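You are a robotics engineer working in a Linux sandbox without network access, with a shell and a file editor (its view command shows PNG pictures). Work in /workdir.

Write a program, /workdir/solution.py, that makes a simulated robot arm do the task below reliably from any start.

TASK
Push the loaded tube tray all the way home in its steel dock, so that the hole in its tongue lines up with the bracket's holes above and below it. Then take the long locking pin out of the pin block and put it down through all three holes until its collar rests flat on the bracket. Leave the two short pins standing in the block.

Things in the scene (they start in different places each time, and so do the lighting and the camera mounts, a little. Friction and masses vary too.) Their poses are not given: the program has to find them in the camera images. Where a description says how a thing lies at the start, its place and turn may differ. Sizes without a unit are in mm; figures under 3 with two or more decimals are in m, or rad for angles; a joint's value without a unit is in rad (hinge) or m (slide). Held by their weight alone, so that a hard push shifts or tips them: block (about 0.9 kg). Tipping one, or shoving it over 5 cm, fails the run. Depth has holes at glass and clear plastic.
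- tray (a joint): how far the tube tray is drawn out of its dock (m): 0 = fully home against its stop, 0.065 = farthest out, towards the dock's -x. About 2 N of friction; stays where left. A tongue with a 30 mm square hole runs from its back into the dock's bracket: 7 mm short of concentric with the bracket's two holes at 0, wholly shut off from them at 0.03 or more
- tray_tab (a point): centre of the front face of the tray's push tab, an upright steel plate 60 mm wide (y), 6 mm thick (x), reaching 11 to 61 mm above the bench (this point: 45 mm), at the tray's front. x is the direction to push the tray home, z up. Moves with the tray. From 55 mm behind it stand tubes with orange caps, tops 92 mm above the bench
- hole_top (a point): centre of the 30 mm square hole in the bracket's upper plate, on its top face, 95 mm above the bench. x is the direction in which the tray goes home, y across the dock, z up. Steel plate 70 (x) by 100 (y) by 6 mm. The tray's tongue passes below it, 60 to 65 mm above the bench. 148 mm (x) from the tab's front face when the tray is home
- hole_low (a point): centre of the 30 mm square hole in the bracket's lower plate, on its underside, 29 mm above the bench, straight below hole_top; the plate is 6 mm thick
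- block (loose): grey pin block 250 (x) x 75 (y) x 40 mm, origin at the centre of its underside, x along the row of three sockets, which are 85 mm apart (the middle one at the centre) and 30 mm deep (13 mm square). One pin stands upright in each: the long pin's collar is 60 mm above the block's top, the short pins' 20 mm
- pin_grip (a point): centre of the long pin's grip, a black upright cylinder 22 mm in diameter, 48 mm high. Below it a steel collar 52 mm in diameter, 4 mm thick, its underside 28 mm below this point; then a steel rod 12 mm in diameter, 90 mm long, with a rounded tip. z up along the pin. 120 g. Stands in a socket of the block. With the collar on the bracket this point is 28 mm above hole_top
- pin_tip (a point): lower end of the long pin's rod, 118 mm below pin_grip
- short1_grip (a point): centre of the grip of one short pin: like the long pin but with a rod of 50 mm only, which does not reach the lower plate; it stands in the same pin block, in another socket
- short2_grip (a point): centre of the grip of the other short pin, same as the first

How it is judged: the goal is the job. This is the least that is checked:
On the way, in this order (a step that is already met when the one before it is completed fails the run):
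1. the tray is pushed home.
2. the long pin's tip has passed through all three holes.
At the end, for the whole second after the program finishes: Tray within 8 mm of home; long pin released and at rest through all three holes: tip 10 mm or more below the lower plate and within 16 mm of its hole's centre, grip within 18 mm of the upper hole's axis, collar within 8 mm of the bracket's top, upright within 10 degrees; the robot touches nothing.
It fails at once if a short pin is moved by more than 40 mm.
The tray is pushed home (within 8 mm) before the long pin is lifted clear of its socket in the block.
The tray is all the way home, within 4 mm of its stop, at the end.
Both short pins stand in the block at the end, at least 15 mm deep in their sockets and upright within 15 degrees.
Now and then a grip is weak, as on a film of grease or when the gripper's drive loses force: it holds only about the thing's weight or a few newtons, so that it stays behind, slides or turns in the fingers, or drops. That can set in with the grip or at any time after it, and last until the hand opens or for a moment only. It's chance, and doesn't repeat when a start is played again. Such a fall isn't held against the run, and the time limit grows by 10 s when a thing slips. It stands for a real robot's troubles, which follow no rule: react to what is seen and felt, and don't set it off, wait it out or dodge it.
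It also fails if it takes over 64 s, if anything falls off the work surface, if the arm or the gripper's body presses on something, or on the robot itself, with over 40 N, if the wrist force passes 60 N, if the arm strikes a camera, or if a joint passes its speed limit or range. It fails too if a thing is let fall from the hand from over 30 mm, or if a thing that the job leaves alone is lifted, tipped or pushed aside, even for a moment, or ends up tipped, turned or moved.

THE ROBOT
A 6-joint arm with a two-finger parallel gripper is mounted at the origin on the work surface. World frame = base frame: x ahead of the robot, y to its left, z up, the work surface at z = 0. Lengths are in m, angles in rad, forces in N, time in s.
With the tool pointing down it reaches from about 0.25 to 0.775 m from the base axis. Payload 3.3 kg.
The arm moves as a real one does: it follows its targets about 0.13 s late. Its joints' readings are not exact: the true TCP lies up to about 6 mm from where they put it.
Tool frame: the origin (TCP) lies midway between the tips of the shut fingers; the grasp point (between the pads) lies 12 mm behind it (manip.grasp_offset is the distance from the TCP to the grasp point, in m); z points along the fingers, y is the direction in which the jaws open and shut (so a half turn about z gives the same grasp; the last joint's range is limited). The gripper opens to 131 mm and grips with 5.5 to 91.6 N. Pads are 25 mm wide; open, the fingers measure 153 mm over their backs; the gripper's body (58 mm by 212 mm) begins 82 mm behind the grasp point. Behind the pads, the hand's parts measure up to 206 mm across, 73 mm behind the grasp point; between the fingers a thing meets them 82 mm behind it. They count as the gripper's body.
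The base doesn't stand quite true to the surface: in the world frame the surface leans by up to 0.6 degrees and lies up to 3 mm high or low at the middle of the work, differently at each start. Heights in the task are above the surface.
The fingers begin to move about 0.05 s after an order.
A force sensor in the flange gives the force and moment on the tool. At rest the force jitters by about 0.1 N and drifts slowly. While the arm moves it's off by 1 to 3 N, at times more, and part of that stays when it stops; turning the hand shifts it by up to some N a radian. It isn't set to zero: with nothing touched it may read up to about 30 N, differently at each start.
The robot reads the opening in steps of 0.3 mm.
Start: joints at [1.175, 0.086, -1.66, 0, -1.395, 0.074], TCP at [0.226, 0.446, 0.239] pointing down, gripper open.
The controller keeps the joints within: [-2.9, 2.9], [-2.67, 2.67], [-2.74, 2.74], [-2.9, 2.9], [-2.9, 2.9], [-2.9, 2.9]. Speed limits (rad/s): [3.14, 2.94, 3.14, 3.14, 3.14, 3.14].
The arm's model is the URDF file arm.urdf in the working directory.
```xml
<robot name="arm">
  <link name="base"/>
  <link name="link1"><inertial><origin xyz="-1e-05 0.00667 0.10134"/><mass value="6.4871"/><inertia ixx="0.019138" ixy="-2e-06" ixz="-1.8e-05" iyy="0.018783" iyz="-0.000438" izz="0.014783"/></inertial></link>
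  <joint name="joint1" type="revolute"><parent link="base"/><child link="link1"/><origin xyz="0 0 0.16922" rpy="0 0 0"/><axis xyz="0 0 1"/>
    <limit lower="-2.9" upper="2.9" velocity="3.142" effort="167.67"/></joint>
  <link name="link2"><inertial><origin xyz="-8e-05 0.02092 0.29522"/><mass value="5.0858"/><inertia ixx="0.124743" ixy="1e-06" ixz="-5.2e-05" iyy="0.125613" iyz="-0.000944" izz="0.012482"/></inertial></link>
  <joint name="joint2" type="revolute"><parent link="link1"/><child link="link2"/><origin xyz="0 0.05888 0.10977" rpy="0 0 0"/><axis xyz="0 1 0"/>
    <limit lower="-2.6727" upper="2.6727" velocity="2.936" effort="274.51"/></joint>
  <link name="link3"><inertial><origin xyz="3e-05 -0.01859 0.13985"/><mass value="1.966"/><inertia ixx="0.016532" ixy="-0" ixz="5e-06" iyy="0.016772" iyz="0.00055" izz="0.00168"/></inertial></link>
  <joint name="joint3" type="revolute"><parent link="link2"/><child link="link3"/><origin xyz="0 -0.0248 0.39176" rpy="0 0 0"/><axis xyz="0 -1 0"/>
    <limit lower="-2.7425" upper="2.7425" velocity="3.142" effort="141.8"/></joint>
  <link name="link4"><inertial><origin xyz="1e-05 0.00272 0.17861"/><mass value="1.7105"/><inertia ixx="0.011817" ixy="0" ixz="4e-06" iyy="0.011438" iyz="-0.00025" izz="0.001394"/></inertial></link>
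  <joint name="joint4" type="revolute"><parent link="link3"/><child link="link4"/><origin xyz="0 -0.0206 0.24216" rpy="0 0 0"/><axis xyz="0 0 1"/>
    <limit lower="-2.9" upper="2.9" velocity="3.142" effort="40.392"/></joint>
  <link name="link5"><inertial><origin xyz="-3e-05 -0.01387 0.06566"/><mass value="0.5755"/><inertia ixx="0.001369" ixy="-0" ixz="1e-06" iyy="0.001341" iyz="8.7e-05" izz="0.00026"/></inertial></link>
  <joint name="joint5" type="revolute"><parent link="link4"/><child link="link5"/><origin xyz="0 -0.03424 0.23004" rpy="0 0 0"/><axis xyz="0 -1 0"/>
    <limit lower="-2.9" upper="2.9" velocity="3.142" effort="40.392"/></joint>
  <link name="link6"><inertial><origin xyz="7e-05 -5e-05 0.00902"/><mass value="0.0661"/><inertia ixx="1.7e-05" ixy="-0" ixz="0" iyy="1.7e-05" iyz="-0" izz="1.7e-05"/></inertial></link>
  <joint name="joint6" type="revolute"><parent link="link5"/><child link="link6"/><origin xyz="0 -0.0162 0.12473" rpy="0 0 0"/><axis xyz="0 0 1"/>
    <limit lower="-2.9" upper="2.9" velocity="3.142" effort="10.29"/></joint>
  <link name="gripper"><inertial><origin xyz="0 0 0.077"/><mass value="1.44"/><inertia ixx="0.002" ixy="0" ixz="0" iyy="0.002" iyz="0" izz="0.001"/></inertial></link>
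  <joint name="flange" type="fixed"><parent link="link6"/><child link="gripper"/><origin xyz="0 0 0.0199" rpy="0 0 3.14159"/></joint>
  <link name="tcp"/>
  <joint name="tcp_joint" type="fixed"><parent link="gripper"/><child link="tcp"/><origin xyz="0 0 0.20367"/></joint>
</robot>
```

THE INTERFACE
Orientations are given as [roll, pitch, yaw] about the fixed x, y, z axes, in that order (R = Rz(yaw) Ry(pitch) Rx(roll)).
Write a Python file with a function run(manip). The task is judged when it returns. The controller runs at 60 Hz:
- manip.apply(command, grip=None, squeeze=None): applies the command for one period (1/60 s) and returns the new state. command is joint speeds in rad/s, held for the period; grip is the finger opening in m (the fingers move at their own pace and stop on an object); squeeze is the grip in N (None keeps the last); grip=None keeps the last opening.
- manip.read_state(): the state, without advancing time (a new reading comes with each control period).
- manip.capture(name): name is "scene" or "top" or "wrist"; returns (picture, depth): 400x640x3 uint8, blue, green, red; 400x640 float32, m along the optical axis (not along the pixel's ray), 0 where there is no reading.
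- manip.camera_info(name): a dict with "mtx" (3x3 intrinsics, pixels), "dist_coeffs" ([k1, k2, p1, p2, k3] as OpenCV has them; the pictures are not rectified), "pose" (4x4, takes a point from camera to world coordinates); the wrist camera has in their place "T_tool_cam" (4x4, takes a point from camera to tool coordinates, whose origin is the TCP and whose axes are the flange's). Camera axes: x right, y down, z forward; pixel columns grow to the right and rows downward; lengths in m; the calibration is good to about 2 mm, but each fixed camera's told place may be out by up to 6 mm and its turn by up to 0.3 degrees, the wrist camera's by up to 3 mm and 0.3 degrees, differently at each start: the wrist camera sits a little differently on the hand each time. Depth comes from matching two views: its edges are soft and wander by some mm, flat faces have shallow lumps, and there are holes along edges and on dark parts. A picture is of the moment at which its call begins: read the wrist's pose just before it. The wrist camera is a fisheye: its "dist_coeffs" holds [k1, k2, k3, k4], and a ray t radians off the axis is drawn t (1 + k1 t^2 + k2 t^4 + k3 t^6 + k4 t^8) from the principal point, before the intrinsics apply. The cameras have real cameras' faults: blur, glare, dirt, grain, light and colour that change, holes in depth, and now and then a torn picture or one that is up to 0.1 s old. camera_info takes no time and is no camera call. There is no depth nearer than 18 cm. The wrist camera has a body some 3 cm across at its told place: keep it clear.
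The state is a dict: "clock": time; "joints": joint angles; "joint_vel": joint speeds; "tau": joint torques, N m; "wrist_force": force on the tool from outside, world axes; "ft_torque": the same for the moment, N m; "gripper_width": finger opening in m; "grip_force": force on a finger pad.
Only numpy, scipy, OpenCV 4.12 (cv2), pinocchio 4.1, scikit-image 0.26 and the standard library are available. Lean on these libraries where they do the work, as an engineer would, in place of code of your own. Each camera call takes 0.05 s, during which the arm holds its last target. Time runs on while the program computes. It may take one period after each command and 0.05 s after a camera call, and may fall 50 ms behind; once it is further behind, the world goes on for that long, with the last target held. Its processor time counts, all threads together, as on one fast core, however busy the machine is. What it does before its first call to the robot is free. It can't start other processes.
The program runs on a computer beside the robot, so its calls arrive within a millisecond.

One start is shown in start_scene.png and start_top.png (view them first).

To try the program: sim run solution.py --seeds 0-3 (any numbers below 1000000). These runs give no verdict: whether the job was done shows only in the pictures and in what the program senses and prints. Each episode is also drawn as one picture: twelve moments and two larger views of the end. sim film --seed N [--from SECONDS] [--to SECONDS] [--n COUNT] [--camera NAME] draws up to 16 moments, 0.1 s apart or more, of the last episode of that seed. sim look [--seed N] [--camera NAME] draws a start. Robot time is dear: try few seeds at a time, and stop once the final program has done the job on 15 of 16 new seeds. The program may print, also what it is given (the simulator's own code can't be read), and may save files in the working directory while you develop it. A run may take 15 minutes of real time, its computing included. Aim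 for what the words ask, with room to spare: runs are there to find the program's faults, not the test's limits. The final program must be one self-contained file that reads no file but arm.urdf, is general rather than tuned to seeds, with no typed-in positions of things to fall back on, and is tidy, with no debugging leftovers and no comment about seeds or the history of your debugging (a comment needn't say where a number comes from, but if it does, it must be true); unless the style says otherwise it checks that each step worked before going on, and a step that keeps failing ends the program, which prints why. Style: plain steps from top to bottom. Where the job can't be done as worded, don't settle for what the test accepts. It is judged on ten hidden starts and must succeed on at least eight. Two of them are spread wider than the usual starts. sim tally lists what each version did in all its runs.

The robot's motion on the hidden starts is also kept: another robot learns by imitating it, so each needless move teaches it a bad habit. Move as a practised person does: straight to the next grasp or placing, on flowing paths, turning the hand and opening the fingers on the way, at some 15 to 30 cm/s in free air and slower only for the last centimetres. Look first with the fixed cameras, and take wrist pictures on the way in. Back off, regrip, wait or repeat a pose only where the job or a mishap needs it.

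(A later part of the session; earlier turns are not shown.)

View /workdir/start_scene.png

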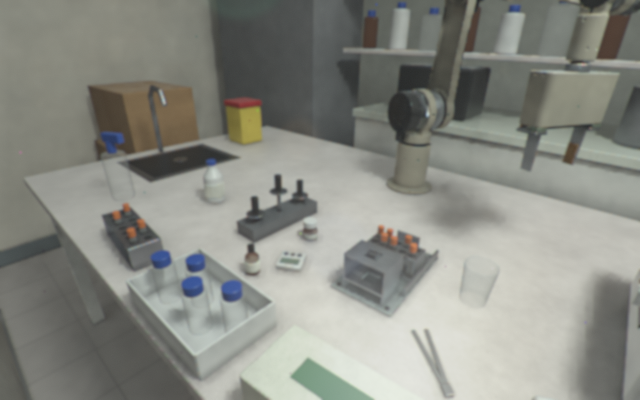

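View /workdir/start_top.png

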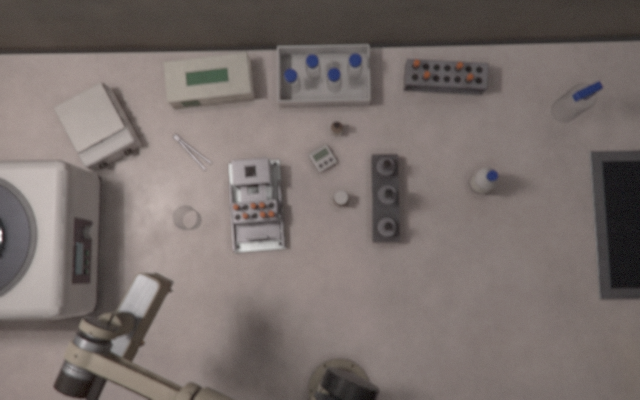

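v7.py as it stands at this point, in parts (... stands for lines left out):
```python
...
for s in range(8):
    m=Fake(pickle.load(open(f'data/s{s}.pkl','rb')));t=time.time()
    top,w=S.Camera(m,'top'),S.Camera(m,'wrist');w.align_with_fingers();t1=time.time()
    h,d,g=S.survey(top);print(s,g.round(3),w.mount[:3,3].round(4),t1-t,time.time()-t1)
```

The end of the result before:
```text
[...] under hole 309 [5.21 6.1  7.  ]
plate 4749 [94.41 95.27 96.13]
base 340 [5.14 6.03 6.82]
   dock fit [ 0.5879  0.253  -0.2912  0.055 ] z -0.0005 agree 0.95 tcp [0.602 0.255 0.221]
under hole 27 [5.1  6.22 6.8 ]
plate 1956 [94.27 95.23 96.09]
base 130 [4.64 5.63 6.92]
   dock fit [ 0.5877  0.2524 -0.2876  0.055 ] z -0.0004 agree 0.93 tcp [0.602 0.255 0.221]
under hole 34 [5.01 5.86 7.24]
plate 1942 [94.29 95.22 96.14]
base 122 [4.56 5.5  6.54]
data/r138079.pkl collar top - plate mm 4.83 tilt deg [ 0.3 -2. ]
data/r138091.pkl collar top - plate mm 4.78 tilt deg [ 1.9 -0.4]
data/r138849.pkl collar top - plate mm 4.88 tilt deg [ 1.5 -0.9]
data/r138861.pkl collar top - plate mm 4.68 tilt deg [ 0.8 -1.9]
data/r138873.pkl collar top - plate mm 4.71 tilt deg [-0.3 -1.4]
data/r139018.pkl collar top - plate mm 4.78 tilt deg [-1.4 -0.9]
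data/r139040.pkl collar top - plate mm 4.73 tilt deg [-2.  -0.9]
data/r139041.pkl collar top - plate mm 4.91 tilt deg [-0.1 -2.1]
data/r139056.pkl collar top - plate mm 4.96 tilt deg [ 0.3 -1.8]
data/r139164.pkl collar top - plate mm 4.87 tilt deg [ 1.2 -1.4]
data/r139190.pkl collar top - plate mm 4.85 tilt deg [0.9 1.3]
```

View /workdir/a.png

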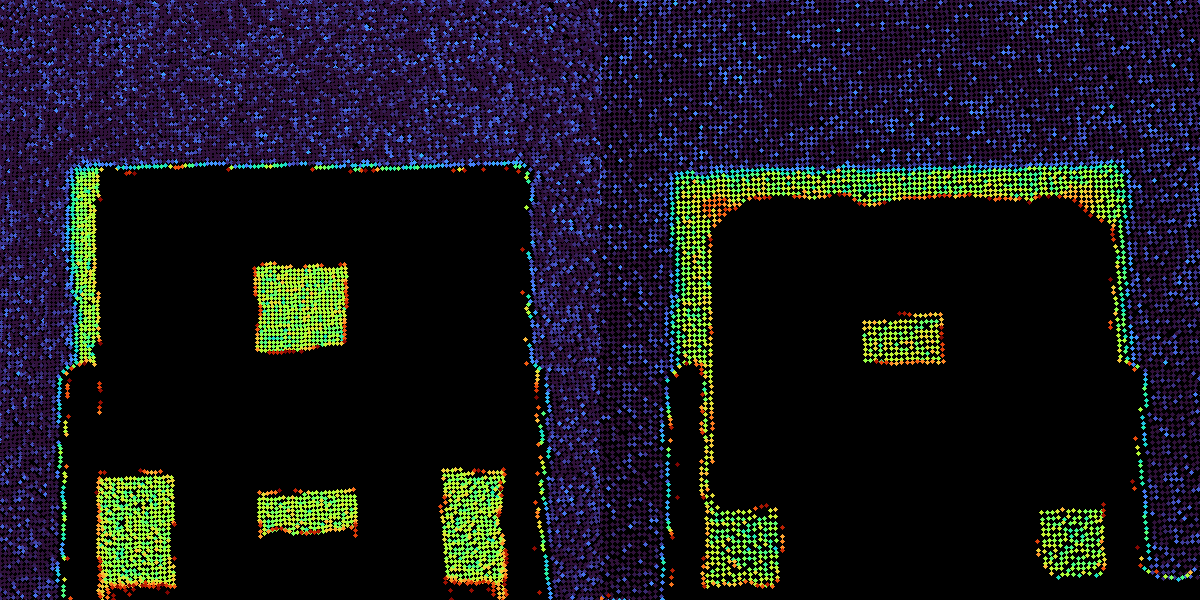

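```bash
cd /workdir; cp solution.py v1_solution.py; cat > solution.py <<'E'
"""Push the tube tray home in its dock, then lock it with the long pin.

The top camera finds the dock and the pin roughly, wrist depth pictures taken on the way in
refine them, and the wrist force ends the push and the insertion. The steps are in run().
"""
import itertools
from dataclasses import dataclass, replace

import cv2
import numpy as np
import pinocchio as pino
from scipy import ndimage
from scipy.optimize import least_squares
from scipy.spatial.transform import Rotation
from scipy.special import expit

cv2.setNumThreads(1)

DT = 1 / 60
UP = np.array([0.0, 0.0, 1.0])
JOINT_RANGE = np.array([2.9, 2.67, 2.74, 2.9, 2.9, 2.9]) - 0.03
JOINT_SPEED = 2.2
AIR_SPEED = 0.28
TURN_SPEED = 1.4
FEEL_SPEED = 0.018
TRAVEL_HEIGHT = 0.20

# The dock: x along the push, origin on the bench under the bracket's hole.
PLATE_TOP = 0.095
TRAY_TOP = 0.064
TAB_X = -0.148
TONGUE_SHORT = 0.007
DOCK_MIDDLE = -0.075
PUSH_HEIGHT = 0.038

# The long pin: lengths along its axis count upwards from the centre of its grip.
GRIP_RADIUS, GRIP_HALF = 0.011, 0.024
COLLAR_RADIUS, COLLAR_UNDER = 0.026, -0.028
ROD_RADIUS, TIP = 0.006, -0.118
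GRIP_IN_BLOCK = 0.128
GRIP_IN_DOCK = PLATE_TOP - COLLAR_UNDER

# The pin block.
BLOCK_TOP = 0.040
SOCKETS = (-0.085, 0.0, 0.085)
SHORT_PIN_TOP = 0.112

# The hand.
PAD_HALF = 0.0125
FINGER_THICKNESS = 0.011
OPENING = 0.055
SQUEEZE = 35.0

MODEL = pino.buildModelFromUrdf("arm.urdf")
DATA = MODEL.createData()
TCP = MODEL.getFrameId("tcp")


class Failure(Exception):
    """A step could not be done; the message says why."""


# ---------------------------------------------------------------- geometry

def unit(v):
    return v / np.linalg.norm(v)


def heading(yaw):
    return np.array([np.cos(yaw), np.sin(yaw), 0.0])


def pointing_down(yaw):
    return Rotation.from_euler("xyz", [np.pi, 0, yaw]).as_matrix()


def turn_onto(a, b):
    """The smallest rotation that takes direction a to direction b."""
    return Rotation.align_vectors([b], [a])[0].as_matrix()


def across(axis):
    """Two unit vectors square to an axis."""
    return np.linalg.svd(axis[None])[2][1:]


def apart(a, b):
    """Distance between points, seen from above."""
    return np.linalg.norm(a[..., :2] - b[..., :2], axis=-1)


def local(xy, x, y, yaw):
    """Coordinates of the points xy in a plane frame at (x, y, yaw)."""
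    dx, dy, c, s = xy[..., 0] - x, xy[..., 1] - y, np.cos(yaw), np.sin(yaw)
    return c * dx + s * dy, c * dy - s * dx


def box(u, v, u0, u1, half_v):
    """Signed distance to a rectangle that is centred on v = 0; negative inside."""
    return np.maximum(np.maximum(u0 - u, u - u1), np.abs(v) - half_v)


def plate_outline(u, v):
    """The bracket's upper plate with its hole."""
    return np.maximum(box(u, v, -0.035, 0.035, 0.050), -box(u, v, -0.015, 0.015, 0.015))


def tray_outline(u, v):
    """Tube rack, tongue and tab of the tray when it is home."""
    solid = np.minimum(box(u, v, -0.101, -0.044, 0.062), box(u, v, -0.060, 0.030, 0.035))
    solid = np.minimum(solid, box(u, v, TAB_X, TAB_X + 0.006, 0.030))
    return np.maximum(solid, -box(u + TONGUE_SHORT, v, -0.015, 0.015, 0.015))


def dock_shape(u, v):
    """Heights of the dock with its tray drawn out, about its middle, and where they hold."""
    u = u + DOCK_MIDDLE
    z = np.where(box(u, v, -0.212, 0.045, 0.072) < 0, 0.012, 0)
    z = np.where(tray_outline(u + 0.05, v) < 0, TRAY_TOP, z)
    z = np.where(plate_outline(u, v) < 0, PLATE_TOP, z)
    return z, box(u, v, -0.21, 0.06, 0.085) < 0


def block_shape(u, v):
    """Heights of the block with a middling pin in each socket, and where they hold."""
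    z = np.where(box(u, v, -0.125, 0.125, 0.0375) < 0, BLOCK_TOP, 0)
    for socket in SOCKETS:
        r = np.hypot(u - socket, v)
        z = np.where(r < GRIP_RADIUS, 0.12, np.where(r < COLLAR_RADIUS, 0.075, z))
    return z, box(u, v, -0.145, 0.145, 0.06) < 0


def hand_is_clear(points, position, rotation, opening, margin=0.015):
    """Whether fingers, gripper body, wrist and camera at this tool pose keep off the points."""
    x, y, z = ((points - position) @ rotation).T
    y = np.abs(y) - opening / 2
    fingers = (np.abs(x) < PAD_HALF + 0.004) & (z < 0.004) & (y > -0.004) & (y < FINGER_THICKNESS + 0.004 - 0.15 * z)
    body = (np.abs(x) < 0.029 + margin) & (y < 0.106 - opening / 2 + margin) & (z < -0.085 + margin)
    camera = (np.abs(x - 0.02) < 0.065 + margin) & (y < 0.04 + margin) & (z < -0.165 + margin)
    return np.count_nonzero((fingers | body | camera) & (z > -0.42)) < 3


@dataclass
class Dock:
    x: float
    y: float
    yaw: float
    draw: float
    bench: float

    def point(self, along=0.0, height=0.0):
        return np.array([self.x, self.y, self.bench + height]) + along * heading(self.yaw)

    def window(self):
        """The middle of the opening that the three holes share, on top of the bracket."""
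        return self.point(-TONGUE_SHORT / 2, PLATE_TOP)


@dataclass
class Pin:
    grip: np.ndarray
    axis: np.ndarray

    def point(self, along=0.0):
        return self.grip + along * self.axis

    def moved(self, pose):
        return Pin(pose.rotation @ self.grip + pose.translation, pose.rotation @ self.axis)

    def distance(self, points):
        """Signed distance from points to the pin's surface."""
        d = points - self.grip
        h = d @ self.axis
        r = np.sqrt(np.maximum(np.einsum("ij,ij->i", d, d) - h * h, 0))
        parts = []
        for radius, low, high in ((GRIP_RADIUS, -GRIP_HALF, GRIP_HALF),
                                  (COLLAR_RADIUS - 0.001, COLLAR_UNDER, -GRIP_HALF),
                                  (ROD_RADIUS, TIP, COLLAR_UNDER)):
            a, b = r - radius, np.maximum(low - h, h - high)
            parts.append(np.hypot(np.maximum(a, 0), np.maximum(b, 0)) + np.minimum(np.maximum(a, b), 0))
        return np.min(parts, axis=0)


# ------------------------------------------------------------------ motion

def tool_pose(q):
    pino.framesForwardKinematics(MODEL, DATA, np.asarray(q))
    return DATA.oMf[TCP].copy()


def joint_step(q, position, rotation):
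    """One damped Newton step from the joints q towards a tool pose."""
    now = tool_pose(q)
    error = np.r_[position - now.translation, pino.log3(rotation @ now.rotation.T)]
    J = pino.computeFrameJacobian(MODEL, DATA, q, TCP, pino.LOCAL_WORLD_ALIGNED)
    return J.T @ np.linalg.solve(J @ J.T + 1e-5 * np.eye(6), error)


def rehearse(q, positions, rotation):
    """The joints after straight moves through `positions`; None if the arm cannot follow them."""
    for position in positions:
        start = tool_pose(q)
        shift, turn = position - start.translation, pino.log3(rotation @ start.rotation.T)
        count = int(max(np.linalg.norm(shift) / AIR_SPEED, np.linalg.norm(turn) / TURN_SPEED) / 0.08) + 1
        for share in np.arange(1, count + 1) / count:
            before = q
            for _ in range(2):
                q = q + joint_step(q, start.translation + share * shift, pino.exp3(share * turn) @ start.rotation)
            if np.any(np.abs(q) > JOINT_RANGE - 0.05) or abs(q[4]) > 2.0 or np.abs(q - before).max() > 0.2:
                return None
        if np.linalg.norm(tool_pose(q).translation - position) > 0.001:
            return None
    return q


@dataclass
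class Stroke:
    """A straight move and turn at an even pace, eased in and out over `ease` seconds."""
    shift: np.ndarray
    turn: np.ndarray
    cruise: float
    ease: float
    start: float

    @property
    def end(self):
        return self.start + self.cruise + self.ease

    def share(self, time):
        def ramp(t):
            s = min(max(t / self.ease, 0), 1)
            return self.ease * (s ** 3 - s ** 4 / 2) + max(t - self.ease, 0)
        return (ramp(time - self.start) - ramp(time - self.start - self.cruise)) / self.cruise


class Arm:
    """Moves the tool by strokes that add up, so that one flows into the next."""

    def __init__(self, manip):
        self.manip = manip
        self.state = manip.read_state()
        self.q = self.last_q = np.array(self.state["joints"])
        self.force = np.array(self.state["wrist_force"])
        self.opening = None
        self.time = 0.0
        self.drop_strokes()

    @property
    def pose(self):
        return tool_pose(self.state["joints"])

    def lost_pin(self):
        return self.state["gripper_width"] < 1.6 * GRIP_RADIUS

    def grips_firmly(self):
        return self.state["grip_force"] > 0.6 * SQUEEZE

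    def drop_strokes(self):
        target = tool_pose(self.q)
        self.goal, self.goal_rotation = target.translation.copy(), target.rotation.copy()
        self.strokes = []

    def glide(self, position, rotation=None, speed=AIR_SPEED, ease=0.4):
        """Add the stroke that moves the end of the present motion to the given pose."""
        rotation = self.goal_rotation if rotation is None else rotation
        shift, turn = position - self.goal, pino.log3(rotation @ self.goal_rotation.T)
        cruise = max(np.linalg.norm(shift) / speed, np.linalg.norm(turn) / TURN_SPEED, 0.05)
        self.goal, self.goal_rotation = np.array(position), rotation
        self.strokes.append(Stroke(shift, turn, cruise, ease, self.time))
        return self.strokes[-1]

    def glide_to_height(self, z, **pace):
        return self.glide(np.r_[self.goal[:2], z], **pace)

    def glide_over(self, point, rotation=None, **pace):
        return self.glide(np.r_[point[:2], self.goal[2]], rotation, **pace)

    def step(self):
        self.time += DT
        position, rotation = self.goal.copy(), self.goal_rotation
        for stroke in reversed(self.strokes):
            rest = 1 - stroke.share(self.time)
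            position -= rest * stroke.shift
            rotation = pino.exp3(-rest * stroke.turn) @ rotation
        self.strokes = [stroke for stroke in self.strokes if stroke.end > self.time]
        dq = joint_step(self.q, position, rotation)
        dq /= max(1, np.abs(dq).max() / (JOINT_SPEED * DT))
        self.last_q, self.q = self.q, np.clip(self.q + dq, -JOINT_RANGE, JOINT_RANGE)
        self.state = self.manip.apply((self.q - self.last_q) / DT, grip=self.opening, squeeze=SQUEEZE)
        self.force += 0.4 * (self.state["wrist_force"] - self.force)

    def go_on(self, seconds, until=lambda: False):
        """Keep moving for a time. True if `until` came first."""
        for _ in range(round(seconds / DT)):
            self.step()
            if until():
                return True
        return False

    def play(self, stroke=None, lead=0.0, until=lambda: False):
        """Keep moving until `lead` seconds before a stroke, or the last of them, ends."""
        end = stroke.end if stroke else max((s.end for s in self.strokes), default=self.time)
        return self.go_on(end - lead - self.time, until)

    def brake(self, ease=0.2):
        """Give up the present motion and ease to a stop."""
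        now, before = tool_pose(self.q), tool_pose(self.last_q)
        shift = (now.translation - before.translation) * ease / DT
        turn = pino.log3(now.rotation @ before.rotation.T) * ease / DT
        self.goal, self.goal_rotation = now.translation + shift / 2, pino.exp3(turn / 2) @ now.rotation
        self.strokes = [Stroke(shift, turn, ease, ease, self.time - ease)]

    def move_to_contact(self, expected, direction, speed, beyond, force, until=lambda: False):
        """Move on to where a contact is expected, the last few mm slowly. True if it was felt."""
        rest = self.force.copy()

        def pressed(limit):
            return (rest - self.force) @ direction > limit

        quick = self.glide(expected - 0.006 * direction, speed=speed, ease=0.3)
        if not self.play(quick, lead=0.25, until=lambda: pressed(force + 3) or until()):
            self.glide(expected + beyond * direction, speed=FEEL_SPEED, ease=0.2)
            self.play(until=lambda: pressed(force) or until())
        # The arm lags its target, so stopping means taking the target back to where the arm is.
        self.drop_strokes()
        ahead = (self.goal - self.pose.translation) @ direction
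        self.glide(self.goal - ahead * direction, speed=0.2, ease=0.04)
        return pressed(force)


# -------------------------------------------------------------- perception

@dataclass
class View:
    """Depth points in the world, with their heights above the bench seen in the same picture."""
    points: np.ndarray
    heights: np.ndarray
    roughness: np.ndarray
    eye: np.ndarray
    tool: pino.SE3
    plane: np.ndarray

    def bench(self, xy):
        return self.plane @ [xy[0], xy[1], 1]

    def solid(self, limit=0.003):
        """Which points lie neither on a soft depth edge nor on the robot's fingers."""
        x, y, z = ((self.points - self.tool.translation) @ self.tool.rotation).T
        fingers = (z < 0.003) & (np.abs(x) < PAD_HALF + 0.005) & (np.abs(y) > GRIP_RADIUS - 0.002)
        return (self.roughness < limit) & ~fingers


def bench_plane(points):
    """Coefficients (a, b, c) of z = a x + b y + c for the bench; None if it is not seen."""
    points = points[np.abs(points[:, 2]) < 0.03]
    if len(points) < 200:
        return None
    points = points[::len(points) // 3000 + 1]
    counts, edges = np.histogram(points[:, 2], 15, (-0.03, 0.03))
    plane = np.array([0, 0, edges[counts.argmax()] + 0.002])
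    A = np.c_[points[:, :2], np.ones(len(points))]
    for band in (0.008, 0.005, 0.004, 0.003):
        near = np.abs(A @ plane - points[:, 2]) < band
        plane = np.linalg.lstsq(A[near], points[near, 2], rcond=None)[0]
    return plane


class Camera:
    def __init__(self, manip, name):
        self.manip, self.name = manip, name
        info = manip.camera_info(name)
        self.on_wrist = "T_tool_cam" in info
        self.mount = np.array(info["T_tool_cam" if self.on_wrist else "pose"])
        undistort = cv2.fisheye.undistortPoints if self.on_wrist else cv2.undistortPoints
        # The rays vary slowly, so they are worked out for every fourth pixel and interpolated.
        grid = np.stack(np.meshgrid(np.arange(-1, 161), np.arange(-1, 101)), -1) * 4 + 1.5
        rays = undistort(grid.reshape(-1, 1, 2), np.array(info["mtx"]), np.array(info["dist_coeffs"]))
        rays = cv2.resize(rays.reshape(grid.shape), None, fx=4, fy=4)[4:-4, 4:-4]
        self.rays = np.dstack([rays, np.ones((400, 640))]).astype(np.float32)

    def cloud(self, depth, pose):
        return cv2.transform(self.rays * depth[..., None], pose[:3])

    def align_with_fingers(self):
        """Correct the wrist camera's told place by where it sees the open fingertips."""
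        half = self.manip.read_state()["gripper_width"] / 2
        for _ in range(3):
            depth = self.manip.capture(self.name)[1]
            p = self.cloud(depth, self.mount)[(depth > 0) & (depth < 0.22)]
            p = p[(p[:, 2] < 0.003) & (np.abs(p[:, 0]) < 0.03)]
            tips = [p[np.abs(p[:, 1] - side * half) < 0.012] for side in (-1, 1)]
            if min(map(len, tips)) > 40:
                # The depth points of a pad end some 2 mm inside its edge.
                self.mount[0, 3] -= np.mean([np.percentile(t[:, 0], 95) for t in tips]) - (PAD_HALF - 0.002)
                self.mount[1, 3] -= np.mean([np.median(t[:, 1]) for t in tips])
                return

    def view(self, centre, radius=0.17):
        """Take a picture and keep what lies within `radius` of `centre`, seen from above."""
        for _ in range(4):
            tool = tool_pose(self.manip.read_state()["joints"])
            depth = self.manip.capture(self.name)[1]
            pose = tool.homogeneous @ self.mount if self.on_wrist else self.mount
            cloud = self.cloud(depth, pose)
            near = cv2.magnitude(cloud[..., 0] - float(centre[0]), cloud[..., 1] - float(centre[1]))
            plane = bench_plane(cloud[::2, ::2][((depth > 0) & (near < max(radius, 0.25)))[::2, ::2]].astype(float))
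            if plane is not None:
                keep = (depth > 0) & (near < radius)
                points = cloud[keep].astype(float)
                roughness = cv2.morphologyEx(cv2.medianBlur(depth, 3), cv2.MORPH_GRADIENT, np.ones((3, 3), np.uint8))
                heights = points[:, 2] - points[:, :2] @ plane[:2] - plane[2]
                return View(points, heights, roughness[keep], pose[:3, 3], tool, plane)
        raise Failure(f"the {self.name} camera does not see the bench")


class HeightMap:
    """The bench from above, as the top camera sees it at the start, without the arm."""
    CELL = 0.005
    SHAPE = (180, 280)

    def __init__(self, view):
        self.corner = np.array([0.05, -0.70, 0.0])
        hand = view.tool.translation
        u, v = local(view.points, 0, 0, np.arctan2(hand[1], hand[0]))
        arm = (box(u, v, -1, np.hypot(*hand[:2]) + 0.11, 0.13) < 0) & (view.heights > 0.16)
        cells, inside = self.cells(view.points)
        z = np.zeros(self.SHAPE)
        np.maximum.at(z, cells, view.heights * (inside & ~arm))
        self.z = z.astype(np.float32)

    def cells(self, points):
        cells = np.round((points[:, :2] - self.corner[:2]) / self.CELL).astype(int)
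        clipped = np.clip(cells, 0, np.array(self.SHAPE) - 1)
        return tuple(clipped.T), np.all(cells == clipped, axis=1)

    def grid(self):
        return np.dstack([*np.indices(self.SHAPE) * self.CELL, self.z]) + self.corner

    def tall_points(self):
        return self.grid()[self.z > 0.04]

    def match(self, shape, yaws):
        """Best (misfit, x, y, yaw) of a shape, among the places that the arm can reach."""
        reach, grid = 32, self.grid()
        z = cv2.GaussianBlur(np.minimum(self.z, 0.13), (0, 0), 1)
        z = cv2.copyMakeBorder(z, reach, reach, reach, reach, cv2.BORDER_CONSTANT)
        patch = (np.dstack(np.indices((2 * reach + 1,) * 2)) - reach) * self.CELL
        too_far = apart(grid, np.zeros(2)) > 0.82
        best = []
        for yaw in yaws:
            model, mask = (a.astype(np.float32) for a in shape(*local(patch, 0, 0, yaw)))
            model = cv2.GaussianBlur(model, (0, 0), 1) * mask
            cost = (cv2.matchTemplate(z * z, mask, cv2.TM_CCORR)
                    - 2 * cv2.matchTemplate(z, model, cv2.TM_CCORR)) / (model ** 2).sum() + 1 + too_far
            cell = np.unravel_index(cost.argmin(), cost.shape)
            best.append((cost[cell], *grid[cell][:2], yaw))
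        return min(best)


def fit_dock(view, guess, noise=0.004, with_tray=True):
    """Fit the outlines of the bracket's plate and of the tray to a view; None if they do not fit."""
    layers = [(PLATE_TOP, lambda xy, p: plate_outline(*local(xy, *p[:3])))]
    if with_tray:
        layers.append((TRAY_TOP, lambda xy, p: tray_outline(*local(xy + p[3] * heading(p[2])[:2], *p[:3]))))
    eye_height = view.eye[2] - view.bench(view.eye)
    start = p = np.array([guess.x, guess.y, guess.yaw, guess.draw])
    rays = []
    for level, outline in layers:
        # Every ray that gets down to a layer either stops on it or passes it by.
        seen = view.heights < min(level + 1.5 * noise, eye_height - 0.01)
        stretch = (eye_height - level) / (eye_height - view.heights[seen])
        xy = view.eye[:2] + (view.points[seen, :2] - view.eye[:2]) * stretch[:, None]
        near = outline(xy, p) < 0.03
        rays.append((outline, xy[near], view.heights[seen][near] > level - 2 * noise))

    for softness in (0.005, 0.0015):
        edges = []
        for outline, xy, stopped in rays:
            near = np.flatnonzero(np.abs(outline(xy, p)) < 4 * softness)
            near = near[::len(near) // 1200 + 1]
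            edges.append((outline, xy[near], stopped[near]))
        if sum(stopped.sum() for _, _, stopped in edges) < 100:
            return None

        def misfit(p):
            return np.concatenate([expit(-outline(xy, p) / softness) - stopped for outline, xy, stopped in edges]
                                  + [(p - start) * [20, 20, 3, 20]])
        p = least_squares(misfit, p, x_scale=[1, 1, 10, 1], method="lm", ftol=1e-3, max_nfev=40).x

    agreement = np.concatenate([(outline(xy, p) < 0) == stopped for outline, xy, stopped in edges]).mean()
    return Dock(*p, view.bench(p)) if agreement > 1 - 40 * noise else None


def fit_pin(points, guess, bands=(0.012, 0.004)):
    """Fit the long pin to depth points. Gives the pin and the number of points that lie on it."""
    sideways = across(guess.axis)

    def placed(p):
        axis = unit(guess.axis + p[3:] @ sideways)
        return Pin(guess.point(-GRIP_HALF) + p[:3] + GRIP_HALF * axis, axis)

    p = np.zeros(5)
    for band in bands:
        near = points[np.abs(placed(p).distance(points)) < band]
        if len(near) < 30:
            return guess, 0
        near = near[::len(near) // 600 + 1]
        p = least_squares(lambda p: np.r_[placed(p).distance(near), 0.02 * p], p, x_scale=[1, 1, 1, 30, 30],
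                          loss="soft_l1", f_scale=band / 4, ftol=1e-3, max_nfev=12).x
    return placed(p), np.count_nonzero(np.abs(placed(p).distance(points)) < 0.0015)


def centre_on_collar(view, pin, drop=0.008):
    """Shift a pin seen from above until its collar's rim fits; `drop` is the least step at the rim."""
    centre, sideways = pin.point(-GRIP_HALF), across(pin.axis)
    if unit(view.eye - centre) @ pin.axis < 0.85:
        return pin
    rays = view.points - view.eye
    rays = rays[rays @ pin.axis < -0.05]
    above = (view.eye + rays - centre) @ pin.axis
    uv = (view.eye - centre + rays * ((centre - view.eye) @ pin.axis / (rays @ pin.axis))[:, None]) @ sideways.T
    rim = (above < 0.003) & (np.abs(np.linalg.norm(uv, axis=1) - COLLAR_RADIUS) < 0.009)
    uv, stopped = uv[rim], above[rim] > -drop

    def misfit(shift):
        return np.r_[expit((COLLAR_RADIUS - np.linalg.norm(uv - shift, axis=1)) / 0.0015) - stopped, 50 * shift]
    return Pin(pin.grip + least_squares(misfit, np.zeros(2), method="lm", ftol=1e-3).x @ sideways, pin.axis)


def upright_pin(view, near, height, drop=0.008):
    """The long pin standing near a point, its grip at `height` above the bench; or None."""
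    close = view.solid() & (apart(view.points, near) < 0.05)
    collar = view.points[close & (np.abs(view.heights - (height - GRIP_HALF + 0.001)) < 0.003)]
    if len(collar) < 60:
        return None
    xy = np.mean(np.percentile(collar[:, :2], [2, 98], axis=0), axis=0)
    guess = Pin(np.r_[xy, np.median(collar[:, 2]) + GRIP_HALF], UP)
    pin, count = fit_pin(view.points[close & (view.heights > height - GRIP_HALF - 0.002)], guess)
    return centre_on_collar(view, pin, drop) if count > 100 and pin.axis[2] > 0.99 else None


def pin_in_hand(view, guess):
    """The long pin in tool coordinates. It may have slid or turned since `guess`, which stands if it is hidden."""
    near = np.linalg.norm(view.points - guess.moved(view.tool).point(-0.045), axis=1) < 0.085
    points = view.points[near & view.solid() & (view.heights > PLATE_TOP + 0.003)]
    points = (points - view.tool.translation) @ view.tool.rotation
    points = points[np.abs(points[:, 1]) < COLLAR_RADIUS + 0.005]
    best, most = None, 250
    for slide, tilt in ((0, 0), (0.016, 0), (0.032, 0), (0.008, 0.35), (0.008, -0.35)):
        axis = pino.exp3(np.array([0, tilt, 0.0])) @ guess.axis
        pin, count = fit_pin(points, Pin(guess.grip - slide * axis, axis), bands=(0.014, 0.004))
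        if count > most and abs(pin.grip[1]) < 0.005:
            best, most = pin, count
        if most > 0.7 * len(points):
            break
    if best is None:
        return guess
    return centre_on_collar(view, best.moved(view.tool), 0.003).moved(view.tool.inverse())


def stray_pin(view, bench_map, short_pins):
    """The long pin in any pose, among the points that were not there at the start; or None."""
    known = view.heights < 0.008
    for short in short_pins:
        known |= (apart(view.points, short) < COLLAR_RADIUS + 0.008) & (view.heights > BLOCK_TOP + 0.015)
    usable = view.solid(0.007) & ~known & (view.heights < 0.22)
    points, heights = view.points[usable], view.heights[usable]
    cells, inside = bench_map.cells(points)
    new = inside & (heights > ndimage.maximum_filter(bench_map.z, 5)[cells] + 0.004)
    marked = np.zeros(bench_map.SHAPE, bool)
    marked[cells[0][new], cells[1][new]] = True
    labels = ndimage.label(ndimage.binary_dilation(marked, iterations=2))[0][cells] * new
    sizes = np.bincount(labels, minlength=2)[1:]

    best, most = None, 0
    for label in np.argsort(-sizes)[:3] + 1:
        blob = points[labels == label]
        if len(blob) < 50:
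            break
        middle = blob.mean(axis=0)
        long, _, thin = np.linalg.svd(blob - middle, full_matrices=False)[2]
        middle += 0.007 * unit(middle - view.eye)
        around = points[np.linalg.norm(points - middle, axis=1) < 0.13]
        sample = blob[::len(blob) // 200 + 1]
        axes = [sign * (np.cos(a) * long + np.sin(a) * thin) for sign in (1, -1) for a in np.radians(np.arange(-90, 90, 15))]
        guesses = [Pin(middle + along * axis, axis) for axis in axes for along in np.arange(-0.01, 0.08, 0.01)]
        guesses.sort(key=lambda guess: np.minimum(np.abs(guess.distance(sample)), 0.008).sum())
        for guess in guesses[:6]:
            pin, _ = fit_pin(blob, guess, bands=(0.02, 0.008))
            pin, count = fit_pin(around, pin, bands=(0.004, 0.003))
            if count > most and is_borne_out(view, pin):
                best, most = pin, count
    return best if most > 60 else None


def is_borne_out(view, pin):
    """Whether the camera sees a surface, and not past it, along the length of the supposed pin."""
    near = np.linalg.norm(np.cross(view.points - view.eye, unit(pin.point(-0.045) - view.eye)), axis=1) < 0.12
    rays = view.points[near] - view.eye
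    reach = np.linalg.norm(rays, axis=1)
    verdicts = []
    for along in np.arange(0.018, -0.11, -0.008):
        centre = pin.point(along) - view.eye
        through = rays @ centre / reach > np.sqrt(centre @ centre - 0.003 ** 2)
        if through.any():
            radius = GRIP_RADIUS if along > -GRIP_HALF else ROD_RADIUS
            verdicts.append(np.median(reach[through]) < np.linalg.norm(centre) - radius + 0.009)
    return len(verdicts) > 8 and np.mean(verdicts) > 0.85


def look_on_the_way(arm, measure, earlier=(), tries=6):
    """Measure while moving until two results agree, since a picture may be stale or torn; or None."""
    earlier = list(earlier)
    for _ in range(tries):
        result = measure()
        if result is not None:
            if any(np.linalg.norm(result.point() - other.point()) < 0.003 for other in earlier):
                return result
            earlier.append(result)
        arm.go_on(0.1)
    return None


# ---------------------------------------------------------------- planning

def pushing_turn(dock, bench_map):
    """The least turn of the hand from the dock's heading that keeps it clear during the push."""
    obstacles = bench_map.tall_points()
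    obstacles = obstacles[obstacles[:, 2] > PLATE_TOP + 0.012]
    for turn in np.radians([0, 30, -30, 60, -60, 90, -90]):
        if all(hand_is_clear(obstacles, dock.point(TAB_X - back, PUSH_HEIGHT), pointing_down(dock.yaw + turn), 0)
               for back in np.linspace(PAD_HALF, dock.draw + 0.035, 4)):
            return turn
    return 0.0


def carry_height(start, dock, bench_map):
    """How high the pin's tip has to be to get from `start` to the dock."""
    points = bench_map.tall_points()
    line = (dock.window() - start)[:2]
    along = np.clip((points - start)[:, :2] @ line / max(line @ line, 1e-6), 0, 1)
    on_the_way = apart(points, start[:2] + along[:, None] * line) < 0.04
    return points[on_the_way, 2].max(initial=dock.bench + SHORT_PIN_TOP) + 0.028


def seat_position(dock, held, rotation):
    return dock.window() - rotation @ held.point(COLLAR_UNDER)


def inserting_rotation(q, held, dock, bench_map, tip_height):
    """The nearest reachable turn of the hand that stands the held pin upright in the dock; or None."""
    rotation = tool_pose(q).rotation
    rotation = turn_onto(rotation @ held.axis, UP) @ rotation
    obstacles = bench_map.tall_points()
    obstacles = obstacles[apart(obstacles, dock.window()) > 0.05]
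    for spin in sorted(np.radians(np.arange(-180, 180, 15)), key=abs):
        spun = pino.exp3(spin * UP) @ rotation
        seat = seat_position(dock, held, spun)
        above = np.r_[seat[:2], tip_height - (spun @ held.point(TIP))[2]]
        if hand_is_clear(obstacles, seat, spun, OPENING) and rehearse(q, [above, seat], spun) is not None:
            return spun
    return None


def plan_grasp(arm, view, pin, dock, bench_map):
    """Hand rotation and depth for gripping a fallen pin so that it can be stood upright in the dock."""
    others = view.points[view.solid(0.007) & (apart(view.points, pin.grip) < 0.25)]
    others = others[pin.distance(others) > 0.006][::2]
    level = unit(np.cross(pin.axis, UP + [1e-6, 0, 0]))
    options = []
    for roll, slant in itertools.product(np.radians(np.arange(0, 360, 15)), np.radians(np.arange(-80, 81, 10))):
        jaws = pino.exp3(roll * pin.axis) @ level
        fingers = pino.exp3(-slant * jaws) @ -pin.axis
        rotation = np.c_[np.cross(jaws, fingers), jaws, fingers]
        if fingers[2] < -0.7 and abs(jaws[2]) < 0.55:
            # With a negative slant the rod points away from the wrist camera, which then cannot see it.
            turn = np.linalg.norm(pino.log3(rotation @ arm.goal_rotation.T))
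            options.append((abs(slant) + 2 * fingers[2] + abs(jaws[2]) + 0.1 * turn + (slant < 0), rotation))
    for _, rotation in sorted(options, key=lambda option: option[0]):
        for depth in (arm.manip.grasp_offset, 0.006):
            position = pin.grip + depth * rotation[:, 2]
            if hand_is_clear(others, position, rotation, OPENING):
                before = position - 0.07 * rotation[:, 2]
                lifted = np.r_[position[:2], arm.goal[2]]
                q = rehearse(arm.q, [np.r_[before[:2], arm.goal[2]], before, position, lifted], rotation)
                held = pin.moved(pino.SE3(rotation, position).inverse())
                if q is not None and inserting_rotation(q, held, dock, bench_map, dock.bench + 0.14) is not None:
                    return rotation, depth
                break
    raise Failure("the long pin has fallen where the hand cannot grip it")


# ------------------------------------------------------------------- steps

def survey(top):
    """Find the dock and the block's sockets, the long pin's first, with the top camera."""
    for _ in range(4):
        view = top.view((0.5, 0.0), 0.7)
        bench_map = HeightMap(view)
        dock_misfit, x, y, yaw = bench_map.match(dock_shape, np.radians(np.arange(-180, 180, 12)))
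        x, y, _ = np.array([x, y, 0]) - DOCK_MIDDLE * heading(yaw)
        dock = fit_dock(view, Dock(x, y, yaw, 0.05, 0), noise=0.009)
        block_misfit, x, y, yaw = bench_map.match(block_shape, np.radians(np.arange(-90, 90, 6)))
        sockets = [np.array([x, y, view.bench((x, y))]) + along * heading(yaw) for along in SOCKETS]
        tall = view.points[view.heights > SHORT_PIN_TOP + 0.015]
        counts = np.array([np.count_nonzero(apart(tall, socket) < 0.035) for socket in sockets])
        if dock is not None and max(dock_misfit, block_misfit) < 0.3 and counts.max() >= 5:
            return bench_map, dock, np.array(sockets)[np.argsort(-counts)]
    raise Failure("the top camera does not show both the dock and the long pin in its block")


def push_tray_home(arm, wrist, dock, bench_map):
    """Push the tab with the shut fingers until the stop is felt. Gives the dock as seen afterwards."""
    def see_dock(what):
        seen = look_on_the_way(arm, lambda: fit_dock(wrist.view(dock.point(-0.09), 0.19), dock))
        if seen is None:
            raise Failure(f"the wrist camera does not find the dock {what}")
        return seen

    def before_tab(gap):
        return dock.point(TAB_X - reach - gap, PUSH_HEIGHT)

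    turn = pushing_turn(dock, bench_map)
    reach = PAD_HALF * abs(np.cos(turn)) + FINGER_THICKNESS * abs(np.sin(turn))
    arm.opening = 0.0
    for _ in range(3):
        # Swing over and down in front of the tab, looking at the dock on the way.
        over = arm.glide_over(before_tab(dock.draw + 0.02), pointing_down(dock.yaw + turn))
        arm.glide_to_height(dock.bench + TRAVEL_HEIGHT + 0.01, speed=0.05)
        arm.play(over, lead=0.35)
        arm.glide_to_height(dock.bench + 0.125, speed=0.16)
        arm.play(over)
        dock = see_dock("before the push")
        arm.glide_over(before_tab(dock.draw + 0.016), pointing_down(dock.yaw + turn), ease=0.3)
        arm.play(arm.glide_to_height(before_tab(0)[2], speed=0.15, ease=0.4), lead=0.22)

        ahead = heading(dock.yaw)
        felt = arm.move_to_contact(before_tab(-0.001), ahead, speed=0.10, beyond=0.015, force=9)
        dock = replace(dock, draw=max((before_tab(0) - arm.pose.translation) @ ahead, 0))

        # Leave the tab, and check the tray while rising.
        arm.play(arm.glide(arm.goal - 0.010 * ahead, speed=0.1, ease=0.25), lead=0.17)
        arm.glide_to_height(dock.bench + TRAVEL_HEIGHT, speed=0.2)
        arm.play(until=lambda: arm.pose.translation[2] > dock.bench + 0.10)
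        dock = see_dock("after the push")
        if felt and dock.draw < 0.002:
            return dock
        arm.play(lead=0.2)
    raise Failure(f"the tray does not go home: it stays {dock.draw * 1000:.0f} mm out")


def go_to_pin_in_block(arm, wrist, socket):
    """Swing over the long pin with the fingers opening, and find it on the way down."""
    arm.opening = OPENING
    arm.play(until=lambda: arm.pose.translation[2] > socket[2] + 0.12)
    over = arm.glide_over(socket)
    arm.play(over, lead=0.35)
    arm.glide_to_height(socket[2] + GRIP_IN_BLOCK + 0.03, speed=0.1)
    arm.play(over)
    pin = look_on_the_way(arm, lambda: upright_pin(wrist.view(socket), socket, GRIP_IN_BLOCK))
    if pin is None:
        raise Failure("the wrist camera does not find the long pin in the block")
    return pin


def grip_pin(arm, pin, depth):
    """Close the fingers on the pin's grip. Gives the pin in tool coordinates, or None."""
    fingers = arm.goal_rotation[:, 2]
    position = pin.grip + depth * fingers
    sideways = position - arm.goal - (position - arm.goal) @ fingers * fingers
    arm.glide(arm.goal + sideways, speed=0.1, ease=0.25)
    arm.glide(position, speed=0.12, ease=0.3)
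    arm.play()
    arm.opening = 0.0
    if not arm.go_on(0.8, until=arm.grips_firmly) or abs(arm.state["gripper_width"] - 2 * GRIP_RADIUS) > 0.004:
        return None
    held = pin.moved(arm.pose.inverse())
    return Pin(held.grip * [1, 0, 1], unit(held.axis * [1, 0, 1]))


def lift_pin(arm, wrist, held, tip_height, from_socket):
    """Lift the pin and check how it sits in the fingers. Gives that, or None if it has to be gripped anew."""
    start = arm.goal.copy()
    lift = arm.glide_to_height(tip_height + np.linalg.norm(held.point(TIP)), speed=0.18, ease=0.5)
    arm.play(until=lambda: arm.lost_pin() or arm.pose.translation[2] > start[2] + (0.035 if from_socket else 0.12))
    if arm.lost_pin():
        return None
    seen = pin_in_hand(wrist.view(start), held)
    slid = (held.grip - seen.grip) @ held.axis
    if from_socket and (slid > 0.005 or not arm.grips_firmly()):
        print("The grip is weak: standing the pin back in its socket.")
        arm.brake()
        arm.move_to_contact(start + slid * UP, -UP, speed=0.1, beyond=0.004, force=5, until=arm.lost_pin)
        seen = pin_in_hand(wrist.view(start), seen)
        if arm.lost_pin() or seen.moved(arm.pose).grip[2] < start[2] + 0.03:
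            return None
        lift = None
    if lift is None or slid > 0.005:
        lift = arm.glide_to_height(tip_height + np.linalg.norm(seen.point(TIP)), speed=0.18, ease=0.5)
    return None if arm.play(lift, lead=0.42, until=arm.lost_pin) else seen


def put_pin_through_holes(arm, wrist, held, dock, bench_map, tip_height):
    """Carry the pin over the bracket and lower it until it is felt to rest. False if it is lost."""
    def see_dock_and_pin():
        nonlocal held
        view = wrist.view(dock.window())
        held = pin_in_hand(view, held)
        return fit_dock(view, dock, with_tray=False)

    rotation = inserting_rotation(arm.q, held, dock, bench_map, tip_height)
    if rotation is None:
        raise Failure("the arm cannot stand the pin upright over the dock")
    seat = seat_position(dock, held, rotation)
    over = arm.glide_over(seat, rotation)
    if arm.play(over, lead=0.35, until=arm.lost_pin):
        return False
    arm.glide_to_height(seat[2] + COLLAR_UNDER - TIP + 0.022, speed=0.08)
    if arm.play(over, until=arm.lost_pin):
        return False
    dock = look_on_the_way(arm, see_dock_and_pin, [dock], tries=4) or dock

    for forward, left in ((0, 0), (0, 0), (0.005, 0), (-0.005, 0), (0, 0.007), (0, -0.007)):
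        rotation = turn_onto(arm.goal_rotation @ held.axis, UP) @ arm.goal_rotation
        seat = seat_position(dock, held, rotation) + forward * heading(dock.yaw) + left * heading(dock.yaw + np.pi / 2)
        aim = arm.glide_over(seat, rotation, speed=0.1, ease=0.2)
        if np.linalg.norm(aim.shift) > 0.003 or np.linalg.norm(aim.turn) > 0.04:
            arm.play(aim, until=arm.lost_pin)
        arm.move_to_contact(seat, -UP, speed=0.10, beyond=0.007, force=5, until=arm.lost_pin)
        if arm.lost_pin():
            return False
        if arm.pose.translation[2] < seat[2] + 0.004:
            return True

        # Stopped early: either the pin has slid down in the fingers, or its tip has met an edge.
        see_dock_and_pin()
        if held.moved(arm.pose).grip[2] < dock.bench + GRIP_IN_DOCK + 0.005:
            return True
        print("The pin has met an edge: lifting it a little to aim again.")
        arm.play(arm.glide(arm.goal + 0.012 * UP, speed=0.1, ease=0.2), lead=-0.1, until=arm.lost_pin)
        dock = look_on_the_way(arm, see_dock_and_pin, [dock], tries=3) or dock
    raise Failure("the pin does not go down through the holes")


def open_hand(arm):
    arm.opening = OPENING
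    arm.go_on(0.5, until=lambda: arm.state["gripper_width"] > 0.03)


def draw_back(arm):
    arm.play(arm.glide(arm.goal - 0.07 * arm.goal_rotation[:, 2], speed=0.2))


def pin_is_seated(arm, wrist, dock):
    """Whether the pin is seen standing in the bracket's hole with its collar down."""
    if apart(arm.goal, dock.window()) > 0.15:
        return False
    for _ in range(3):
        pin = upright_pin(wrist.view(dock.window()), dock.window(), GRIP_IN_DOCK, drop=0.002)
        if pin is not None and apart(pin.grip, dock.point()) < 0.016:
            return True
        arm.go_on(0.1)
    return False


def pin_left_in_block(arm, wrist, socket):
    """The long pin, if the hand is over its socket and it still stands there."""
    if apart(arm.goal, socket) > 0.03:
        return None
    arm.play(lead=-0.1)
    return look_on_the_way(arm, lambda: upright_pin(wrist.view(socket), socket, GRIP_IN_BLOCK), tries=4)


def go_to_fallen_pin(arm, wrist, dock, sockets, bench_map):
    """Find the pin where it fell and bring the hand before it. Gives the pin and the depth to grip at."""
    def see_pin():
        nonlocal view
        view = wrist.view(arm.goal, 0.4)
        return stray_pin(view, bench_map, sockets[1:])

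    view, pin = None, None
    here, ahead = arm.goal.copy(), heading(dock.yaw)
    arm.play(arm.glide_to_height(dock.bench + 0.27), lead=0.3)
    for place in (here, here - 0.18 * ahead, dock.window(), sockets[0]):
        place = np.r_[(place - 0.06 * ahead)[:2], arm.goal[2]]
        if rehearse(arm.q, [place], pointing_down(dock.yaw)) is not None:
            arm.play(arm.glide(place, pointing_down(dock.yaw)), lead=-0.1)
            pin = see_pin() or see_pin()
            if pin is not None:
                break
    # Two sightings agree only once the pin has stopped rolling.
    pin = pin and look_on_the_way(arm, see_pin, [pin], tries=15)
    if pin is None:
        raise Failure("the long pin fell and is not seen lying still anywhere")

    rotation, depth = plan_grasp(arm, view, pin, dock, bench_map)
    before = pin.grip + (depth - 0.07) * rotation[:, 2]
    arm.play(arm.glide_over(before, rotation), lead=0.4)
    arm.play(arm.glide(before, speed=0.22), lead=-0.1)
    view = wrist.view(pin.grip)
    closer, count = fit_pin(view.points[view.solid(0.005) & (view.heights > 0.008)], pin, bands=(0.012, 0.005, 0.003))
    return (closer if count > 150 else pin), depth


def lock_tray(manip):
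    arm, top, wrist = Arm(manip), Camera(manip, "top"), Camera(manip, "wrist")

    # 1. Look.
    wrist.align_with_fingers()
    bench_map, rough_dock, sockets = survey(top)

    # 2. Push the tray home. The close look at the dock also shows how far off the top camera is.
    dock = push_tray_home(arm, wrist, rough_dock, bench_map)
    offset = dock.point(DOCK_MIDDLE) - rough_dock.point(DOCK_MIDDLE)
    sockets += offset
    bench_map.corner += [offset[0], offset[1], dock.bench]
    bench_map.note_changes(dock, sockets[0])
    print("The tray is home.")

    # 3. Go to the long pin.
    pin, depth, in_block = go_to_pin_in_block(arm, wrist, sockets[0]), manip.grasp_offset, True

    for _ in range(5):
        # 4. Grip it and lift it.
        tip_height = carry_height(pin.grip, dock, bench_map)
        held = grip_pin(arm, pin, depth)
        held = held and lift_pin(arm, wrist, held, tip_height, in_block)

        # 5. Put it down through the three holes.
        placed = held is not None and put_pin_through_holes(arm, wrist, held, dock, bench_map, tip_height)
        if not placed:
            print("The pin is not in the hand.")
            arm.brake()

        # 6. Let go, draw back and check.
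        open_hand(arm)
        pin = pin_left_in_block(arm, wrist, sockets[0]) if in_block else None
        if pin is None:
            draw_back(arm)
            if pin_is_seated(arm, wrist, dock):
                print("The long pin is down through all three holes.")
                return
            pin, depth = go_to_fallen_pin(arm, wrist, dock, sockets, bench_map)
            in_block = False
    raise Failure("the long pin keeps slipping out of the fingers")


def run(manip):
    try:
        lock_tray(manip)
    except Failure as reason:
        print(f"Stopped: {reason}.")
E
python - <<'E'
s=open('/workdir/solution.py').read()
s=s.replace('''    def match(self, shape, yaws):''','''    def note_changes(self, dock, socket):
        """Show the tray as home and the long pin's socket as empty."""
        grid = self.grid()
        u, v = local(grid, dock.x, dock.y, dock.yaw)
        self.z[box(u, v, -0.225, -0.040, 0.065) < 0] = 0.027
        self.z[tray_outline(u, v) < 0] = TRAY_TOP
        self.z[(box(u, v, -0.095, -0.050, 0.062) < 0) | (box(u, v, -0.035, 0.035, 0.050) < 0)] = PLATE_TOP
        empty = apart(grid, socket) < 0.042
        self.z[empty] = np.minimum(self.z[empty], BLOCK_TOP)

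    def match(self, shape, yaws):''')
open('/workdir/solution.py','w').write(s)
E
cat > rec.py <<'E'
import sys,pickle,time,traceback,os,json,numpy as np
sys.path.insert(0,'/workdir')
import solution as S
np.set_printoptions(precision=4,suppress=True,linewidth=200)
FAULT=json.load(open('/workdir/fault.json')) if os.path.exists('/workdir/fault.json') else {}
class Rec:
    def __init__(s,m):s.m=m;s.log=[];s.pics=[];s.grasp_offset=m.grasp_offset;s.t0=None;s.n=0
    def apply(s,c,grip=None,squeeze=None):
        if s.log:
            st=s.log[-1][2]
            if s.t0 is None and st['grip_force']>20 and .018<st['gripper_width']<.026: s.t0=st['clock']
            if s.t0 is not None and 'at' in FAULT and grip==0 and st['clock']>=s.t0+FAULT['at'] and s.n<FAULT['ticks']:
                s.n+=1;grip=FAULT.get('grip',.0235)
        st=s.m.apply(c,grip=grip,squeeze=squeeze);s.log.append((np.array(c),grip,st));return st
    def read_state(s):return s.m.read_state()
    def camera_info(s,n):return s.m.camera_info(n)
    def capture(s,n):
        st=s.m.read_state();r=s.m.capture(n);s.pics.append((n,st,r));return r
def run(m):
    r=Rec(m);out=[]
    def trace(name):
        f=getattr(S,name)
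        def g(*a,**k):
            x=f(*a,**k);t=r.log[-1][2]['clock'] if r.log else 0
            y=x[1:] if name=='survey' else x
            if isinstance(y,S.Dock):y=np.array([y.x,y.y,y.yaw,y.draw,y.bench])
            out.append((t,name,y));return x
        setattr(S,name,g)
    for n in FAULT.get('trace','').split():trace(n)
    if 'turn' in FAULT:S.pushing_turn=lambda *a:FAULT['turn']
    if 'miss' in FAULT:
        f=S.seat_position;S.seat_position=lambda d,h,R:f(d,h,R)+FAULT['miss']*S.heading(d.yaw)
    try: S.run(r)
    except Exception: print(traceback.format_exc())
    for t,n,y in out:print(f'{t:.2f}',n,' '.join(str(y).split()).replace('array',''))
    a=np.array([(s['clock'],s['grip_force']) for c,g,s in r.log if g==0 and r.t0 and s['clock']>r.t0+.1 and .018<s['gripper_width']<.0225])
    if len(a) and (a[:,1]<25).any():print('weak force at',a[a[:,1]<25,0][[0,-1]],a[:,1].min())
    f=f'/workdir/data/r{int(time.time()*1000)%10**8}.pkl';print(f)
    pickle.dump((r.log,r.pics,{n:m.camera_info(n) for n in('top','wrist','scene')}),open(f,'wb'))
E
sed -i 's/h,d,g=S.survey(top);print(s,g.round(3)/h,d,g=S.survey(top);print(s,g[0].round(3),np.round([d.x,d.y,d.yaw,d.draw],3),S.pushing_turn(d,h)/' v7.py; python v7.py
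echo '{"trace":"fit_dock upright_pin pin_in_hand grip_pin put_pin_through_holes"}' > fault.json; sim run rec.py --seeds 12-13
```

```text
0 [ 0.495 -0.095  0.008] [ 0.597  0.251 -0.317  0.052] 0.0 [ 0.0674 -0.0052 -0.1834] 0.022659778594970703 0.20157313346862793
1 [0.487 0.318 0.   ] [ 0.667 -0.097  0.256  0.046] 0.0 [ 0.0667 -0.0026 -0.1834] 0.018624544143676758 0.193558931350708
2 [ 0.545 -0.18   0.003] [ 0.638  0.261 -0.264  0.059] 0.0 [ 0.0677 -0.0054 -0.1834] 0.014796018600463867 0.19676995277404785
3 [ 0.56   0.094 -0.006] [ 0.607 -0.21   0.068  0.043] 0.0 [ 0.0651 -0.0046 -0.1834] 0.010575056076049805 0.19961237907409668
4 [ 0.505 -0.1    0.001] [ 0.636  0.234 -0.263  0.053] 0.0 [ 0.0649 -0.0047 -0.1834] 0.011415243148803711 0.19548892974853516
5 [ 0.659  0.178 -0.006] [ 0.67  -0.227 -0.13   0.058] 0.0 [ 0.0632 -0.0054 -0.1834] 0.012676477432250977 0.21252727508544922
6 [ 0.54  -0.135  0.   ] [ 0.537  0.227 -0.069  0.042] 0.0 [ 0.0654 -0.0056 -0.1834] 0.011857986450195312 0.1996452808380127
7 [ 0.401  0.188 -0.005] [ 0.568 -0.251 -0.138  0.052] 0.0 [ 0.0653 -0.004  -0.1834] 0.011588335037231445 0.19367432594299316
seed 12: ran (16.5 s, 0.13 s of it while the program computed)
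  peaks (forces smoothed over 0.04 s; joint_speed as a share of its limit): {'wrist_N': 18.18, 'joint_speed': 0.26}
  printed:
    The tray is home.
    The long pin is down through all three holes.
    0.00 fit_dock [ 0.654 -0.2127 -0.1853 0.0596 -0.0007]
    2.93 fit_dock [ 0.6475 -0.2132 -0.1923 0.0598 0.0006]
    3.08 fit_dock [ 0.6475 -0.2135 -0.1947 0.0598 0.0006]
    6.22 fit_dock [ 0.6488 -0.2141 -0.1877 -0.0011 0.0008]
    6.37 fit_dock [ 0.6482 -0.2137 -0.1855 -0.0018 0.0008]
    8.45 upright_pin Pin(grip=([0.6104, 0.2534, 0.1268]), axis=([0.0109, 0.0026, 0.9999]))
    8.60 upright_pin Pin(grip=([0.6104, 0.2534, 0.1267]), axis=([0.0078, 0.0027, 1. ]))
    9.57 grip_pin Pin(grip=([-0.0003, 0. , -0.0113]), axis=([ 0.0075, -0. , -1. ]))
    10.13 pin_in_hand Pin(grip=([-0.0012, -0.0001, -0.0114]), axis=([ 0.0002, -0.0056, -1. ]))
    12.50 pin_in_hand Pin(grip=([-0.0015, -0. , -0.0112]), axis=([-0.0128, -0.0111, -0.9999]))
    12.50 fit_dock [ 0.6492 -0.2138 -0.1904 -0.0018 0.0016]
    14.27 put_pin_through_holes True
    15.15 upright_pin Pin(grip=([ 0.651 , -0.2137, 0.1251]), axis=([ 0.0383, -0.0108, 0.9992]))
    /workdir/data/r14391509.pkl
seed 13: ran (15.57 s, 0.12 s of it while the program computed)
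  peaks (forces smoothed over 0.04 s; joint_speed as a share of its limit): {'wrist_N': 19.45, 'joint_speed': 0.24}
  printed:
    The tray is home.
    The long pin is down through all three holes.
    0.00 fit_dock [ 0.6467 -0.0794 -0.1328 0.0605 -0.0054]
    2.51 fit_dock [ 0.6357 -0.0791 -0.1403 0.0619 -0.0032]
    2.66 fit_dock [ 0.6354 -0.0792 -0.1378 0.0615 -0.0033]
    5.79 fit_dock [ 0.6365 -0.0797 -0.1383 -0.0009 -0.0031]
    5.94 fit_dock [ 0.6361 -0.0795 -0.1407 -0.0018 -0.0031]
    7.67 upright_pin Pin(grip=([0.5217, 0.2838, 0.1265]), axis=([ 0.0172, -0.003 , 0.9998]))
    7.83 upright_pin Pin(grip=([0.5211, 0.2841, 0.1265]), axis=([0.0094, 0.0024, 1. ]))
    8.76 grip_pin Pin(grip=([-0.0003, 0. , -0.0113]), axis=([ 0.0097, -0. , -1. ]))
    9.32 pin_in_hand Pin(grip=([-0.002 , 0.0005, -0.0114]), axis=([ 0.0136, -0.0005, -0.9999]))
    11.36 pin_in_hand Pin(grip=([-0.0021, 0.0003, -0.0112]), axis=([ 0.0017, -0.007 , -1. ]))
    11.36 fit_dock [ 0.6377 -0.08 -0.1359 -0.0018 -0.003 ]
    13.34 put_pin_through_holes True
    14.22 upright_pin Pin(grip=([ 0.642 , -0.0798, 0.1205]), axis=([ 0.0501, -0.0145, 0.9986]))
    weak force at [11.5583 13.3083] 19.877196550369263
    /workdir/data/r14396207.pkl
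seed 12 drawn, picture: /workdir/pics/film_25_12.png
seed 13 drawn, picture: /workdir/pics/film_25_13.png
2 run
```

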